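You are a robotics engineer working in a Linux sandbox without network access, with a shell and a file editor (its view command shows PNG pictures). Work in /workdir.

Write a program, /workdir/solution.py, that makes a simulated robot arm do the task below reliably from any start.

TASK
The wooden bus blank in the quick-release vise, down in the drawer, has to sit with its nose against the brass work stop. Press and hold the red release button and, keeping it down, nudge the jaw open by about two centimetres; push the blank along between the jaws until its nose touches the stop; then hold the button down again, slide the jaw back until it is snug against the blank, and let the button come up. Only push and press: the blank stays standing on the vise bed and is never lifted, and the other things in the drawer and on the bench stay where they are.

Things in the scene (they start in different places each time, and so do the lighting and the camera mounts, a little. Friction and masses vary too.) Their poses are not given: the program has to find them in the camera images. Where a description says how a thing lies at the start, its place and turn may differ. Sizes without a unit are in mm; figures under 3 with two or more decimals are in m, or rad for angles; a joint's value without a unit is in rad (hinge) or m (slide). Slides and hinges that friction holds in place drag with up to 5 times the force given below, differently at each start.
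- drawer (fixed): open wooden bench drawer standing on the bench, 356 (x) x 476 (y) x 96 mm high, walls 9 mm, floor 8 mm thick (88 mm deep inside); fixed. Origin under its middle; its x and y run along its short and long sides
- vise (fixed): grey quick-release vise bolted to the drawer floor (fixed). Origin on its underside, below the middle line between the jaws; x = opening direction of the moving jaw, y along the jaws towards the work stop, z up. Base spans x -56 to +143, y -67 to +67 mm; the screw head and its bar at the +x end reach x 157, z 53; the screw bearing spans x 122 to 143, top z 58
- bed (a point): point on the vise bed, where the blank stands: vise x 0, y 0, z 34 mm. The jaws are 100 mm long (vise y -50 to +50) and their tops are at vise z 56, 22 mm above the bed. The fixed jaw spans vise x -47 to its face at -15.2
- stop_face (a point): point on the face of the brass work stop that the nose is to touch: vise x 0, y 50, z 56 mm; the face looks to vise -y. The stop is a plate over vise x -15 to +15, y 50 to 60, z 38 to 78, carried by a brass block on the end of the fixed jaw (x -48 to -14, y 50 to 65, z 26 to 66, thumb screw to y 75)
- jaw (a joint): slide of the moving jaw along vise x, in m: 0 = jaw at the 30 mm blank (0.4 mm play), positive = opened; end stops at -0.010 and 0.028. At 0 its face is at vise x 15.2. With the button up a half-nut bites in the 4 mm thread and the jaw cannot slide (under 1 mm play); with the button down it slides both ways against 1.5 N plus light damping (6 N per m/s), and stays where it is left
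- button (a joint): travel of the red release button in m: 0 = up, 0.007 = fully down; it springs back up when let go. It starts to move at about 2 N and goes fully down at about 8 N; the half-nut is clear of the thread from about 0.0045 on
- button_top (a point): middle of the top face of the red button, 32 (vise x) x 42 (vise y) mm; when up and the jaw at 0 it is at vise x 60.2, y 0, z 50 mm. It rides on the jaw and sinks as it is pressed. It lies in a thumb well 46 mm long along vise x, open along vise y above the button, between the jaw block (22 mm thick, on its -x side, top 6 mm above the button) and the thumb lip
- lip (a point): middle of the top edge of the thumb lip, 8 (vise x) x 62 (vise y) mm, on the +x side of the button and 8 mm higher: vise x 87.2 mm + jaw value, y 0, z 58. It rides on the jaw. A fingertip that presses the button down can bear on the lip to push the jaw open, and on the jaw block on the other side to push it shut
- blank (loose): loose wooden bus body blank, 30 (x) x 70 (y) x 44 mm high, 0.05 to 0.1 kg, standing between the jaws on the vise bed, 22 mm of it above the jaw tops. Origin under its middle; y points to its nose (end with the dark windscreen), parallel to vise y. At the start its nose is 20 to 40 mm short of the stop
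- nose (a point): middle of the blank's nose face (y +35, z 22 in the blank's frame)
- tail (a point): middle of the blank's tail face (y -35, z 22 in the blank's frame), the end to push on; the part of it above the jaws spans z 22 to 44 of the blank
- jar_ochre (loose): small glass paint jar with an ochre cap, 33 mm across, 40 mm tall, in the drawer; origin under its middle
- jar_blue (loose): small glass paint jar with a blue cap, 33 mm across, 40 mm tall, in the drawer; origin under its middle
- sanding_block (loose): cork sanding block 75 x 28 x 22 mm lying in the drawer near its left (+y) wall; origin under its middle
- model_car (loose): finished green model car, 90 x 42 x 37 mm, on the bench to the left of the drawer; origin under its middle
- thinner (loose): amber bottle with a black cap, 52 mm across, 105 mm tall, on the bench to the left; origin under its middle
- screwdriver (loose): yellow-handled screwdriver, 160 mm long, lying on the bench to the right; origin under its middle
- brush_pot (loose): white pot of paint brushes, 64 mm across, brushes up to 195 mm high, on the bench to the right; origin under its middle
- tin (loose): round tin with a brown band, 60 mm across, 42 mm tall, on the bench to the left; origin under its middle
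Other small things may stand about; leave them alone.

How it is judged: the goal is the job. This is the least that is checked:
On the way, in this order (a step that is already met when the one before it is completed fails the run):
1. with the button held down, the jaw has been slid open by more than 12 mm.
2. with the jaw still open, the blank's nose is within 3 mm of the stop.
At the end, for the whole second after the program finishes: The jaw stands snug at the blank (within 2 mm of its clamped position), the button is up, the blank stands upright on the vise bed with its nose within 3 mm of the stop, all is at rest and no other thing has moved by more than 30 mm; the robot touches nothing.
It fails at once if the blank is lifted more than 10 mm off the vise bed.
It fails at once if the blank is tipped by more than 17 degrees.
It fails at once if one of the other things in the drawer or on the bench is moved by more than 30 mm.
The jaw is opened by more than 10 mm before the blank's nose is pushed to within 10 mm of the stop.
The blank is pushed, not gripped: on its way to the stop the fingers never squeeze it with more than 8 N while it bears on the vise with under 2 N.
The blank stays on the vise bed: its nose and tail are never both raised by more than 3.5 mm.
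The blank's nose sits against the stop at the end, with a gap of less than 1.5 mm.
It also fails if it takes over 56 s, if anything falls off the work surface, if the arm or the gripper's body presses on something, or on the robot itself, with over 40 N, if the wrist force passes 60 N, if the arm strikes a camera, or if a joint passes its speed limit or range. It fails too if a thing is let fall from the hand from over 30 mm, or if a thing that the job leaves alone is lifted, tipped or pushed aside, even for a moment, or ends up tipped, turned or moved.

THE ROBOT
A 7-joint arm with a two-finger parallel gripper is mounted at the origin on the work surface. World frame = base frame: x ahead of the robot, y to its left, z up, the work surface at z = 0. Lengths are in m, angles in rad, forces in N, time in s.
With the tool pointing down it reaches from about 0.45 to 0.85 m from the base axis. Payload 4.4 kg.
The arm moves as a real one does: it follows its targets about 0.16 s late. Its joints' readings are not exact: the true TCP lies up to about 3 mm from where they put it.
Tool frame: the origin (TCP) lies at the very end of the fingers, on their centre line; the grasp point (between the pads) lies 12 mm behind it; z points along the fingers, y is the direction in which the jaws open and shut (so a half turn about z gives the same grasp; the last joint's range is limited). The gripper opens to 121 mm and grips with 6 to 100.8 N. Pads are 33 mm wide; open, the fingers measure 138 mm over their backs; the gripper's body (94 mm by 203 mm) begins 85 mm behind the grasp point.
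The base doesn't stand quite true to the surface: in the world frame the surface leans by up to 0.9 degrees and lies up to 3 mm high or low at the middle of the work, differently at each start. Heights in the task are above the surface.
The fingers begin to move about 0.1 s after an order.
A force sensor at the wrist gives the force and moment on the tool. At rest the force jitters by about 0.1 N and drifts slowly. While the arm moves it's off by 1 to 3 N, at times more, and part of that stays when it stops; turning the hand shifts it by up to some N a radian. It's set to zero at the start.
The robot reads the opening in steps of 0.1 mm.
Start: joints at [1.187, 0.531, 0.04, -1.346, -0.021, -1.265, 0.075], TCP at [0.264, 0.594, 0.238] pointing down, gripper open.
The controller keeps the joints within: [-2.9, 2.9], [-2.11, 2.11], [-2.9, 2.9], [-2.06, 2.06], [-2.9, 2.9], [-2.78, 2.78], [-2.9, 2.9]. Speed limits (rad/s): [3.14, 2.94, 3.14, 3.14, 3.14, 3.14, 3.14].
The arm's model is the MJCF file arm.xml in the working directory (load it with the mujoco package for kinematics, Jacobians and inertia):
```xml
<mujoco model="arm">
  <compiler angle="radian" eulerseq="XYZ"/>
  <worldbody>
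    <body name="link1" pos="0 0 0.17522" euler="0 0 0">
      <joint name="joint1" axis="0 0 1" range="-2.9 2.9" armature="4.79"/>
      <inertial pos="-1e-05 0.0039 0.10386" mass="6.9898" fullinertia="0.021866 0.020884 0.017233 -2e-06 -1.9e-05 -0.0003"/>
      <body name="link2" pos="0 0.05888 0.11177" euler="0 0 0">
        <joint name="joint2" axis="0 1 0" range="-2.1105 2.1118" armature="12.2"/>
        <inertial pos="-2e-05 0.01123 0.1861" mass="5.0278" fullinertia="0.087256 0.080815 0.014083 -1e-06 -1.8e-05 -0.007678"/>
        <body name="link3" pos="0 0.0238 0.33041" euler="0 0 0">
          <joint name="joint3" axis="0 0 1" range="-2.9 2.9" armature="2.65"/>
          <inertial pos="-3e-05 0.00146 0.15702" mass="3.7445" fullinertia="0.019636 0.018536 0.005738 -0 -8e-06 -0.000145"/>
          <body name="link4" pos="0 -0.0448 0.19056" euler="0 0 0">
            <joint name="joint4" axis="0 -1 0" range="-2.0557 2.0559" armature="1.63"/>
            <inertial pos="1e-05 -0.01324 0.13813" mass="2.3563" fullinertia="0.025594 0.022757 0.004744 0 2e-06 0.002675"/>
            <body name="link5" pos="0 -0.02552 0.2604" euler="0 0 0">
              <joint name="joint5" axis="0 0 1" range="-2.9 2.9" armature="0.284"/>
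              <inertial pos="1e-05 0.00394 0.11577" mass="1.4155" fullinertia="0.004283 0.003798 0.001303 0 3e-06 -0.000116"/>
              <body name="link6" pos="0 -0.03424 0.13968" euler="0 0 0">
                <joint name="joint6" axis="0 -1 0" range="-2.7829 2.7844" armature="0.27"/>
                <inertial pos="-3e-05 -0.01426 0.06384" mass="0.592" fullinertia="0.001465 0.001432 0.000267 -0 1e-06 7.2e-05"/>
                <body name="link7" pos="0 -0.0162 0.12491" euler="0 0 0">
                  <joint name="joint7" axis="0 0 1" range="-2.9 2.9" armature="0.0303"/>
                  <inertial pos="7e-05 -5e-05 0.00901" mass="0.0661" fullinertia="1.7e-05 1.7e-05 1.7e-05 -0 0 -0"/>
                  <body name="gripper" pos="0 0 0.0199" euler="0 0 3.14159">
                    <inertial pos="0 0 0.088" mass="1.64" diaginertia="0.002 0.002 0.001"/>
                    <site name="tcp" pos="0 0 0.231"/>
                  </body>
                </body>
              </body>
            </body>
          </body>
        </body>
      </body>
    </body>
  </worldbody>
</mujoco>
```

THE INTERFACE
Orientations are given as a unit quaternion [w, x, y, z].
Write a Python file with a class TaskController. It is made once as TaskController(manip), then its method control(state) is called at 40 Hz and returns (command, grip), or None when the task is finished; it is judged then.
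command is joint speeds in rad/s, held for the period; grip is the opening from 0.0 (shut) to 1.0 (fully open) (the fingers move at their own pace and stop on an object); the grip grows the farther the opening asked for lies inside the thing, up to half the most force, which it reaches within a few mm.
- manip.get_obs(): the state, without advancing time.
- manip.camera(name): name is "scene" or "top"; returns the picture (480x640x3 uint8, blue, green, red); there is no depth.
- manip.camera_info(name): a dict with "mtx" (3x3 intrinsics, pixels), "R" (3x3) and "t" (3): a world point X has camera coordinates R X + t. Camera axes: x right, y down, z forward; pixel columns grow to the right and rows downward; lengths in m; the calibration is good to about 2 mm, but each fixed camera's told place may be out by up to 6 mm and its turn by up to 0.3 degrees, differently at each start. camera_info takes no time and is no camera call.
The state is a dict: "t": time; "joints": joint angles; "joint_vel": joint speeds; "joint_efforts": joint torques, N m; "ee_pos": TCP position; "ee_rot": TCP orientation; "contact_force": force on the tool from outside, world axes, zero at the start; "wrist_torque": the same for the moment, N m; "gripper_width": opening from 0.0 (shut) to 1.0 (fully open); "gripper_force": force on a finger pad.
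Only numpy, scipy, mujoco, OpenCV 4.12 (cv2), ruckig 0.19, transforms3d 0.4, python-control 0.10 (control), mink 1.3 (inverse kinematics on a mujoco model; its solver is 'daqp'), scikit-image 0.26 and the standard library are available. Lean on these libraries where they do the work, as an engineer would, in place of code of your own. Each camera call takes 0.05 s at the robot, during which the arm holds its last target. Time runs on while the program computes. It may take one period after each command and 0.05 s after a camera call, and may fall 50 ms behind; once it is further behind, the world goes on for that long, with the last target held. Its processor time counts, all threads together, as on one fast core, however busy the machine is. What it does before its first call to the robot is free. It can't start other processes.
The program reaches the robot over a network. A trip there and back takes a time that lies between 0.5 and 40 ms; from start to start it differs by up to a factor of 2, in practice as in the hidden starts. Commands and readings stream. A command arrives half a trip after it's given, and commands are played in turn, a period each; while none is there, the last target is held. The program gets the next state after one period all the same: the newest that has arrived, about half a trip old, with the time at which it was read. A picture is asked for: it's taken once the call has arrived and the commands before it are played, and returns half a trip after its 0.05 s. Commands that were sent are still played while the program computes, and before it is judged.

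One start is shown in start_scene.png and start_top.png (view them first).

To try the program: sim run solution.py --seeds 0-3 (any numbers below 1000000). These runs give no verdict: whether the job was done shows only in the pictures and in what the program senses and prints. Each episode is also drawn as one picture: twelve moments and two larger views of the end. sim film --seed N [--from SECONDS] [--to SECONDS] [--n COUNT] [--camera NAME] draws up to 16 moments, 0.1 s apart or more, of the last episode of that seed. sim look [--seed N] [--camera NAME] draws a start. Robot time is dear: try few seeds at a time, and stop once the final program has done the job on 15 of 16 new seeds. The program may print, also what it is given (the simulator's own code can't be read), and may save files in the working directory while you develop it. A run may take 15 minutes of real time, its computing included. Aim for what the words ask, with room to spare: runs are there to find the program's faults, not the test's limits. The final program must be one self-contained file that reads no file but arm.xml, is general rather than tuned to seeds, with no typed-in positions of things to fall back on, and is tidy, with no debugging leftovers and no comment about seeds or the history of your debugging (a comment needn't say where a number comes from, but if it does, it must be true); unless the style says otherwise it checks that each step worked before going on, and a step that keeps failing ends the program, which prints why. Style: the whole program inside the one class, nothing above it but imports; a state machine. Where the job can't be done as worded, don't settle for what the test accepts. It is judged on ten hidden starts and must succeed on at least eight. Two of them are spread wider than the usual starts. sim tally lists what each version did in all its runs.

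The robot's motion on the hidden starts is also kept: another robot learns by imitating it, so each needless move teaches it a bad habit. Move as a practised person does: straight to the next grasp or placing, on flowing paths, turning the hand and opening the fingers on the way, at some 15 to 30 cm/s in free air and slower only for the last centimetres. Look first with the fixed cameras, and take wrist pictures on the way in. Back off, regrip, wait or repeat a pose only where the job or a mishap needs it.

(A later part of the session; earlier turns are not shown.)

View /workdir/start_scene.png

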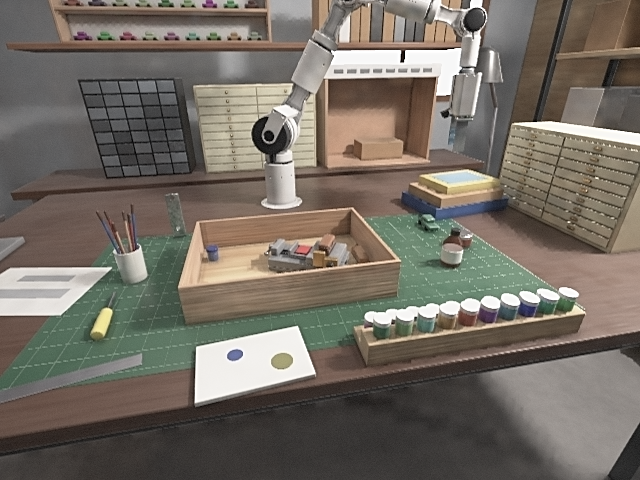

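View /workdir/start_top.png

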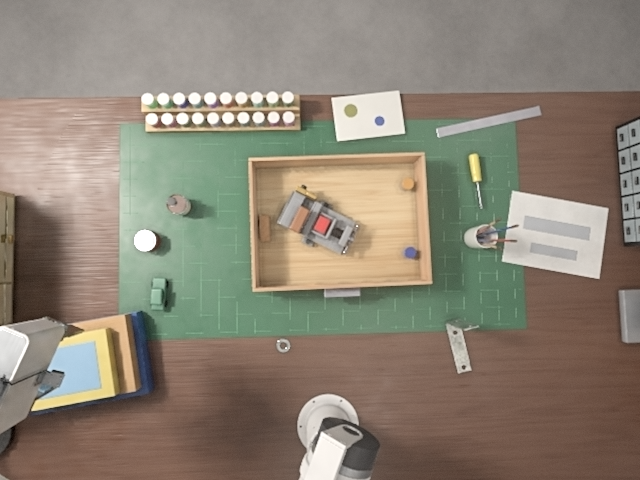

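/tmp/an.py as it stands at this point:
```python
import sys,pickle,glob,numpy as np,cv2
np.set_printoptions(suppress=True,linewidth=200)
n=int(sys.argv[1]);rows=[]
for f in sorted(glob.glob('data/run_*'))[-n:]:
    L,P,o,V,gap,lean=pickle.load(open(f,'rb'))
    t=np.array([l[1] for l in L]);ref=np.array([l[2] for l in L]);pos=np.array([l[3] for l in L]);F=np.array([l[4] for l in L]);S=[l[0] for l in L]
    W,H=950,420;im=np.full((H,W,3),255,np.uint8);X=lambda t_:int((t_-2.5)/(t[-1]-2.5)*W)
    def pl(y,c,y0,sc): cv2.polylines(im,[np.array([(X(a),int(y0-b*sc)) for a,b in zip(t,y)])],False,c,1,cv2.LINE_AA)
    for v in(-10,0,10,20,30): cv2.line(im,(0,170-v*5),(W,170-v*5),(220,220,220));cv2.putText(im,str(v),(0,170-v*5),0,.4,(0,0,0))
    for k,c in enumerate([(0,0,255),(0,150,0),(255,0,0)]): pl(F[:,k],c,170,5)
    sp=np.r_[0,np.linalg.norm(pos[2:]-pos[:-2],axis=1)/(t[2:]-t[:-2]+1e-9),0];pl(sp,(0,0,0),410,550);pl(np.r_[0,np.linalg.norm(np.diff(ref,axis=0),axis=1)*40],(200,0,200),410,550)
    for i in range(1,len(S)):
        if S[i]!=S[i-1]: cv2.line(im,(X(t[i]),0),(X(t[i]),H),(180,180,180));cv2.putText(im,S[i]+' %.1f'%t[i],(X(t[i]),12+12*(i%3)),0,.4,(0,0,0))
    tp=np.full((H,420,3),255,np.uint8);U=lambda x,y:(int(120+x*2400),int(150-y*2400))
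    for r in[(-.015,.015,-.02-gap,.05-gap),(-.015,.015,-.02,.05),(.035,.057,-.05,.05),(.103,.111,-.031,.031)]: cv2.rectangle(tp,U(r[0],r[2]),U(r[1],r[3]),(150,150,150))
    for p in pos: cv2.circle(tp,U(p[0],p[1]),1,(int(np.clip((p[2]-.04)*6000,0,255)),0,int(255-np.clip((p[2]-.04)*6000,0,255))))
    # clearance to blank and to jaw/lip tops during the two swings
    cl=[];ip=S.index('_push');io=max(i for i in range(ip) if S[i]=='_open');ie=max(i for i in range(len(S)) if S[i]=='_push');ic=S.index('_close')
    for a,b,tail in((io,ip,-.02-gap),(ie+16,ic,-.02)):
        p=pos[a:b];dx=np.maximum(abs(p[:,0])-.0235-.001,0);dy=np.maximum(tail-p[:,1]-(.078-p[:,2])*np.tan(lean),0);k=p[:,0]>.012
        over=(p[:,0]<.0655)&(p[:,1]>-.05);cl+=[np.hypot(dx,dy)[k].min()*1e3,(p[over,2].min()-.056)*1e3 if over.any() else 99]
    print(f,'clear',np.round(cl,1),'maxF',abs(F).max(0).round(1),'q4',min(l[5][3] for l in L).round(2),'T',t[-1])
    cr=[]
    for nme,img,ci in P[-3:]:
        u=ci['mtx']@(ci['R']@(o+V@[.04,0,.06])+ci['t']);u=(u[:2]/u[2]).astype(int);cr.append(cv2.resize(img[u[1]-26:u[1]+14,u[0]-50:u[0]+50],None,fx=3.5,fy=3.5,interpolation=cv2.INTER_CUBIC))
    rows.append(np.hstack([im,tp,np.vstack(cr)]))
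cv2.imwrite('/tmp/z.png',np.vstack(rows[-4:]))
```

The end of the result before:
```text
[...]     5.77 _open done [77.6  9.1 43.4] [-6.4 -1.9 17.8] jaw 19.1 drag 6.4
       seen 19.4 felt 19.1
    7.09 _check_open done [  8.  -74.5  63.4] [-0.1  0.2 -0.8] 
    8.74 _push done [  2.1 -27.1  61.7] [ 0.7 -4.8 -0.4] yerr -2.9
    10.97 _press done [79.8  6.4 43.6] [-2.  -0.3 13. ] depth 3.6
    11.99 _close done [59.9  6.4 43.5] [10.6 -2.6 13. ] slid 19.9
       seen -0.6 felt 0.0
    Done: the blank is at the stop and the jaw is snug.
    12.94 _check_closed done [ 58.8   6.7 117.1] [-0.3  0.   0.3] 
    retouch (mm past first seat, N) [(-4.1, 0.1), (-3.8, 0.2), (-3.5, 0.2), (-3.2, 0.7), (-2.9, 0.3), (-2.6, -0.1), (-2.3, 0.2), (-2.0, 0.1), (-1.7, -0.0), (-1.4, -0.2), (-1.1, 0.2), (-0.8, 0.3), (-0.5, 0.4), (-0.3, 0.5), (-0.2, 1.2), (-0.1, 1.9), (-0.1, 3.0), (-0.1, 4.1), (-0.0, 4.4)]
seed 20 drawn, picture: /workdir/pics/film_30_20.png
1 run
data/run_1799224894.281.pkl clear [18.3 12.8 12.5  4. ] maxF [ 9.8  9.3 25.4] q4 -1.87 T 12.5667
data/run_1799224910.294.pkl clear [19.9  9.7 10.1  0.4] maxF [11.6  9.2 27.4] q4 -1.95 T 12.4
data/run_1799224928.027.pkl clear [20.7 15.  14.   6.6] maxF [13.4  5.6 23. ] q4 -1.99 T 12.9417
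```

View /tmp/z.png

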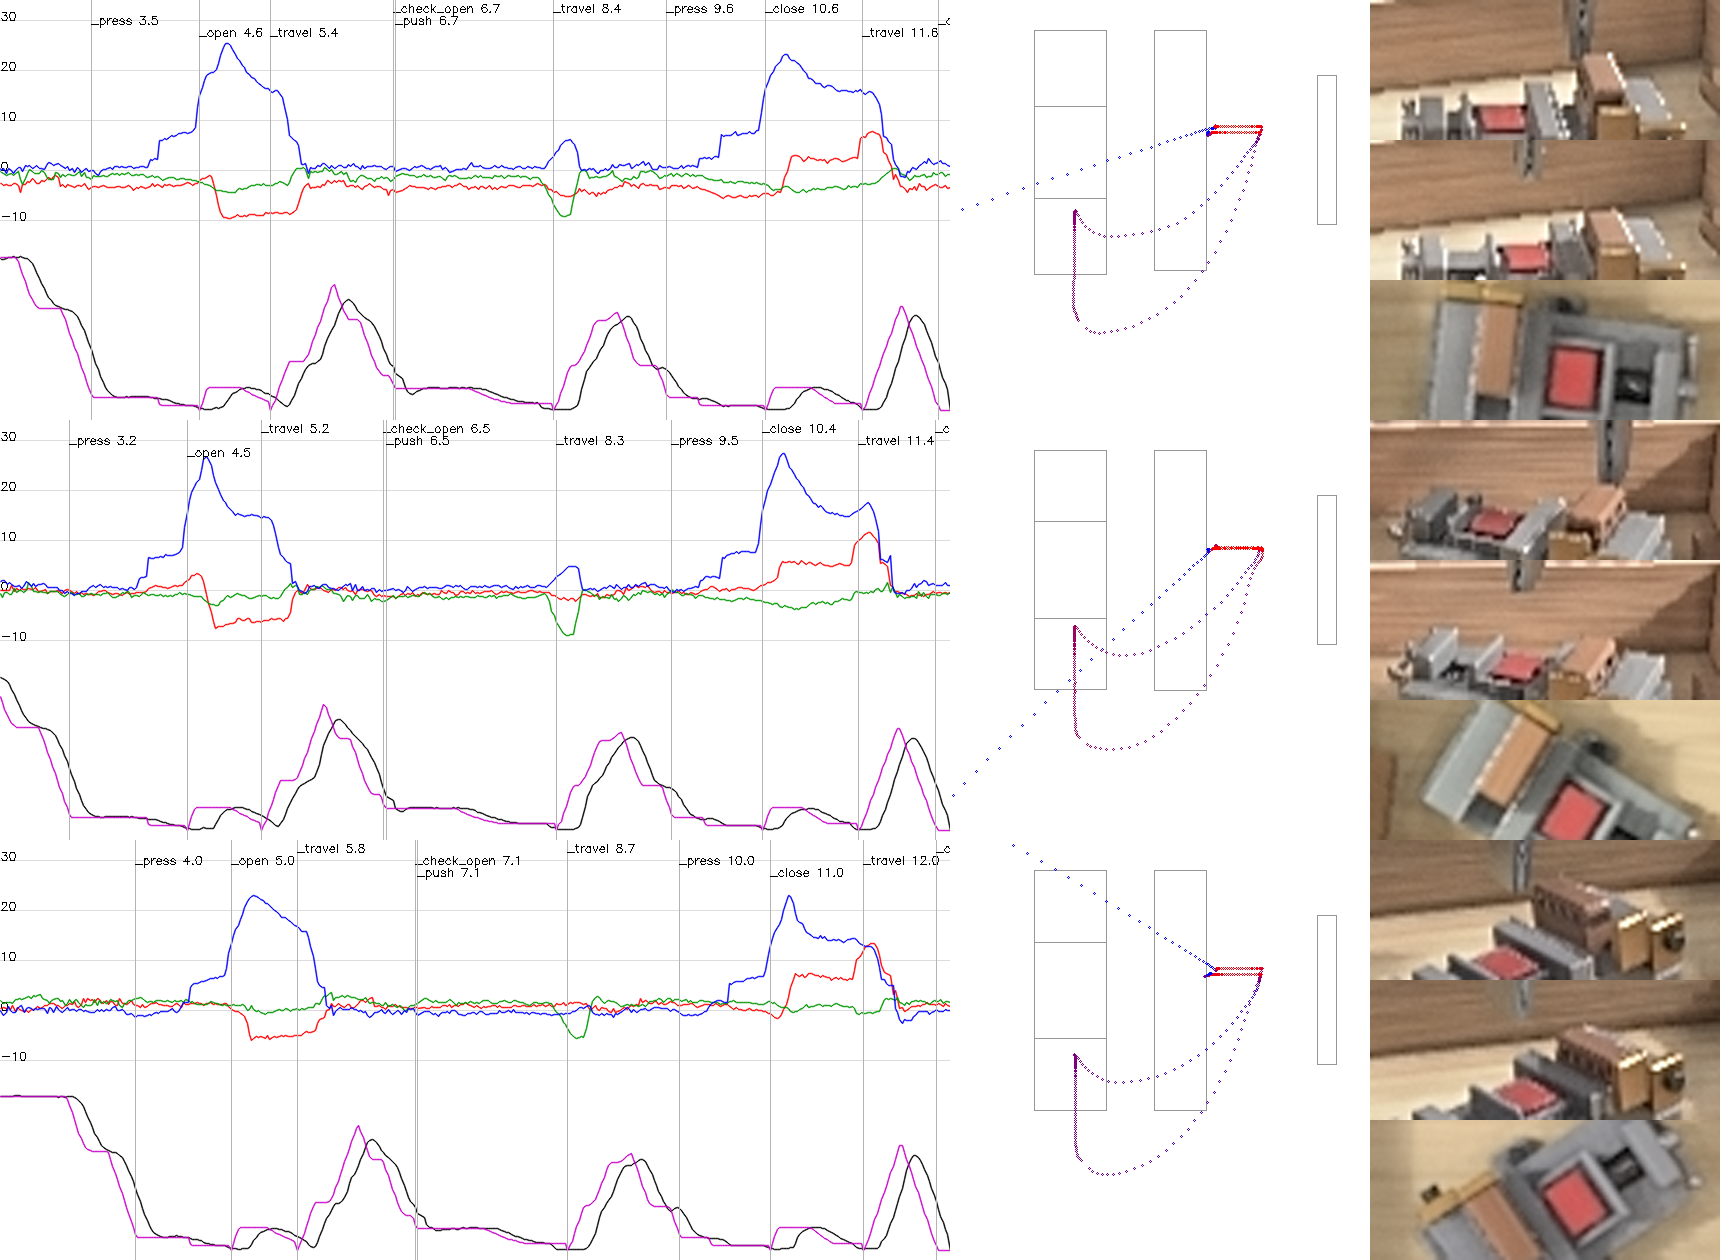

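```bash
cd /workdir; python - <<'E'
import pickle,glob,numpy as np
for f in sorted(glob.glob('data/run_*'))[-3:]:
    L=pickle.load(open(f,'rb'))[0];seg=[];prev=None
    for l in L:
        if l[0]=='_press':
            if prev!='_press':seg.append([])
            seg[-1].append((l[3][2]*1e3,l[4][2]))
        prev=l[0]
    for s in seg:
        s=np.array(s);b=s[-1,0];print(' '.join('%.1f:%.1f'%(z-b,F-s[:4,1].mean()) for z,F in s if 2<z-b<9.5))
    print()
s=open('mkdev.py').read()
s=s.replace('''        if TOUCH:
''','''        if TOUCH==2:
            g=np.array([.0602,s.press_y,s.bottom_z+.0095]);s._go([g+[0,0,.04],g+[0,0,.02],g],None)
            while s.path: s._travel();yield
            for i in range(20): s.vel[:]=0;yield
            s.zero=s.force;out=[]
            while s.force[2]-s.zero[2]<4.: s._creep(np.array([0,0,-.004]));out.append((s.pos[2]-s.bottom_z,s.force[2]-s.zero[2]));yield
            print('repress',' '.join('%.1f:%.1f'%(a*1e3,b) for a,b in out[8::2]+out[-1:]))
            s._go([g,g+[0,0,.03],g+[0,0,.06]],None)
            while s.path: s._travel();yield
            return
        if TOUCH:
''')
open('mkdev.py','w').write(s)
E
V=1 T=2 python mkdev.py; sim run dev.py --seeds 30-32
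```

```text
9.0:1.3 8.4:1.0 7.7:0.9 7.2:2.5 6.6:2.4 6.1:2.8 5.5:2.7 5.0:6.4 4.5:6.3 4.1:6.9 3.6:6.7 3.1:7.0 2.7:7.4 2.3:7.2
9.3:0.2 8.7:0.3 8.2:0.1 7.7:0.1 7.2:1.7 6.7:1.8 6.2:2.0 5.7:1.7 5.1:1.9 4.7:1.5 4.3:2.2 3.9:2.2 3.6:2.1 3.3:6.5 3.1:6.1 2.9:6.3 2.8:6.4 2.6:6.4 2.4:6.6 2.2:7.2 2.0:6.5

9.3:1.3 8.7:1.2 8.2:0.8 7.6:1.2 7.0:3.2 6.5:3.2 5.9:3.3 5.4:3.5 4.9:7.2 4.4:7.0 3.9:7.1 3.4:7.3 2.9:7.3 2.5:7.5 2.1:7.2
9.1:0.7 8.5:0.8 7.9:0.7 7.4:2.1 6.9:2.1 6.5:2.9 6.0:2.8 5.4:2.7 4.9:2.9 4.4:2.9 4.0:2.7 3.6:2.4 3.2:6.7 3.0:6.5 2.7:7.1 2.5:7.2 2.3:7.5 2.1:7.5

9.3:0.9 8.7:0.6 8.1:1.0 7.5:1.9 6.9:2.7 6.3:2.6 5.8:2.6 5.2:5.7 4.7:6.2 4.2:6.5 3.7:6.4 3.3:6.8 2.8:6.9 2.4:6.9 2.1:7.1
9.1:0.3 8.5:0.6 8.0:0.5 7.4:1.5 6.9:2.2 6.4:2.4 5.9:2.7 5.3:2.9 4.8:2.8 4.4:2.6 3.9:2.4 3.5:2.4 3.3:6.2 3.0:6.0 2.8:6.5 2.6:6.6 2.4:6.7 2.2:6.7 2.0:6.6

seed 30: ran (17.61 s, 0.17 s of it while the program computed)
  peaks (forces smoothed over 0.04 s; joint_speed as a share of its limit): {'wrist_N': 26.08, 'joint_speed': 0.17}
  printed:
    button [ 0.511 -0.045  0.008] yaw -116 gap 29.5 lean 10
    4.88 _press done [60.3  9.9 40.7] [ 1.9 -0.4 16.8] depth 5.6
    5.60 _open done [76.9 10.  40.8] [-2.4 -0.5 15.5] jaw 19.2 drag 2.4
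       seen 19.9 felt 19.2
    6.90 _check_open done [  6.8 -72.   60.4] [-0.2 -0.  -0.4] 
    8.83 _push done [  2.1 -21.2  59.2] [-0.4 -4.3  3.2] yerr 1.8
    11.03 _press done [79.2 11.6 40.9] [-0.1 -0.9 13.8] depth 3.7
    12.01 _close done [59.1 11.6 40.9] [ 6.6 -0.9 14.8] slid 20.1
       seen 0.2 felt 0.0
    Done: the blank is at the stop and the jaw is snug.
    12.93 _check_closed done [ 57.6  11.5 114.2] [-0.  -0.1  0.2] 
    repress 10.0:0.1 9.7:0.1 9.5:0.3 9.3:0.3 9.0:0.5 8.8:0.4 8.6:0.4 8.4:0.4 8.2:0.3 8.0:0.3 7.8:0.2 7.6:0.3 7.4:1.2 7.3:1.8 7.1:1.9 6.9:1.7 6.7:1.5 6.5:1.7 6.3:1.6 6.1:1.5 5.9:1.5 5.7:1.4 5.4:1.6 5.4:2.9
seed 31: ran (18.01 s, 0.2 s of it while the program computed)
  peaks (forces smoothed over 0.04 s; joint_speed as a share of its limit): {'wrist_N': 23.42, 'joint_speed': 0.16}
  printed:
    button [ 0.582 -0.17   0.008] yaw -114 gap 37.4 lean 10
    5.38 _press done [60.2  9.7 42.1] [-0.2 -1.2 14.9] depth 5.7
    6.10 _open done [76.9 10.  41.8] [-5.2 -1.3 15.4] jaw 19.3 drag 5.2
       seen 21.0 felt 19.3
    7.42 _check_open done [  6.8 -79.9  61.4] [ 0.4  0.5 -0.2] 
    9.18 _push done [  2.2 -26.3  60.2] [ 1.4 -4.5  2.8] yerr -3.3
    11.43 _press done [79.2  6.3 41.8] [-2.4 -1.4 14. ] depth 3.5
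    12.53 _close done [58.9  6.1 42.1] [ 9.5 -2.6 15.3] slid 20.3
       seen -0.7 felt 0.0
    Done: the blank is at the stop and the jaw is snug.
    13.48 _check_closed done [ 57.6   6.3 115.4] [-0.2  0.1  0.3] 
    repress 9.7:-0.1 9.5:0.1 9.2:-0.0 9.0:-0.3 8.7:-0.3 8.5:-0.1 8.3:-0.1 8.1:-0.0 7.9:0.3 7.7:1.2 7.6:1.4 7.5:1.5 7.3:1.8 7.0:1.6 6.8:1.7 6.6:1.9 6.4:1.8 6.1:1.7 5.9:1.5 5.7:1.6 5.6:2.7
seed 32: ran (16.59 s, 0.19 s of it while the program computed)
  peaks (forces smoothed over 0.04 s; joint_speed as a share of its limit): {'wrist_N': 25.0, 'joint_speed': 0.15}
  printed:
    button [0.524 0.165 0.008] yaw -81 gap 32.5 lean 10
    4.12 _press done [60.8  9.9 42.7] [ 1.3 -1.  15.6] depth 5.6
    4.87 _open done [77.3 10.  42.7] [-4.3 -1.  16.5] jaw 19.2 drag 4.3
       seen 18.3 felt 19.2
    6.19 _check_open done [  6.7 -75.1  61.9] [-0.   0.2 -0.2] 
    7.84 _push done [  2.2 -25.9  60.8] [ 0.7 -4.2  2.4] yerr -2.9
    10.04 _press done [79.2  6.7 42.8] [-2.2 -2.3 14.7] depth 3.6
    11.07 _close done [59.2  6.7 42.8] [ 8.7 -2.1 14.5] slid 20.0
       seen -0.9 felt 0.0
    Done: the blank is at the stop and the jaw is snug.
    12.02 _check_closed done [ 58.    6.7 116.2] [-0.   0.1 -0.3] 
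    repress 9.7:0.1 9.4:0.2 9.2:0.2 8.9:0.1 8.7:0.2 8.5:-0.1 8.3:0.0 8.1:-0.1 7.9:0.3 7.7:0.1 7.5:1.4 7.4:1.6 7.2:1.7 7.0:1.6 6.8:2.0 6.6:2.2 6.3:1.7 6.1:1.8 5.9:1.9 5.7:1.8 5.5:2.0 5.4:3.4
seed 30 drawn, picture: /workdir/pics/film_33_30.png
seed 31 drawn, picture: /workdir/pics/film_33_31.png
seed 32 drawn, picture: /workdir/pics/film_33_32.png
3 run
```

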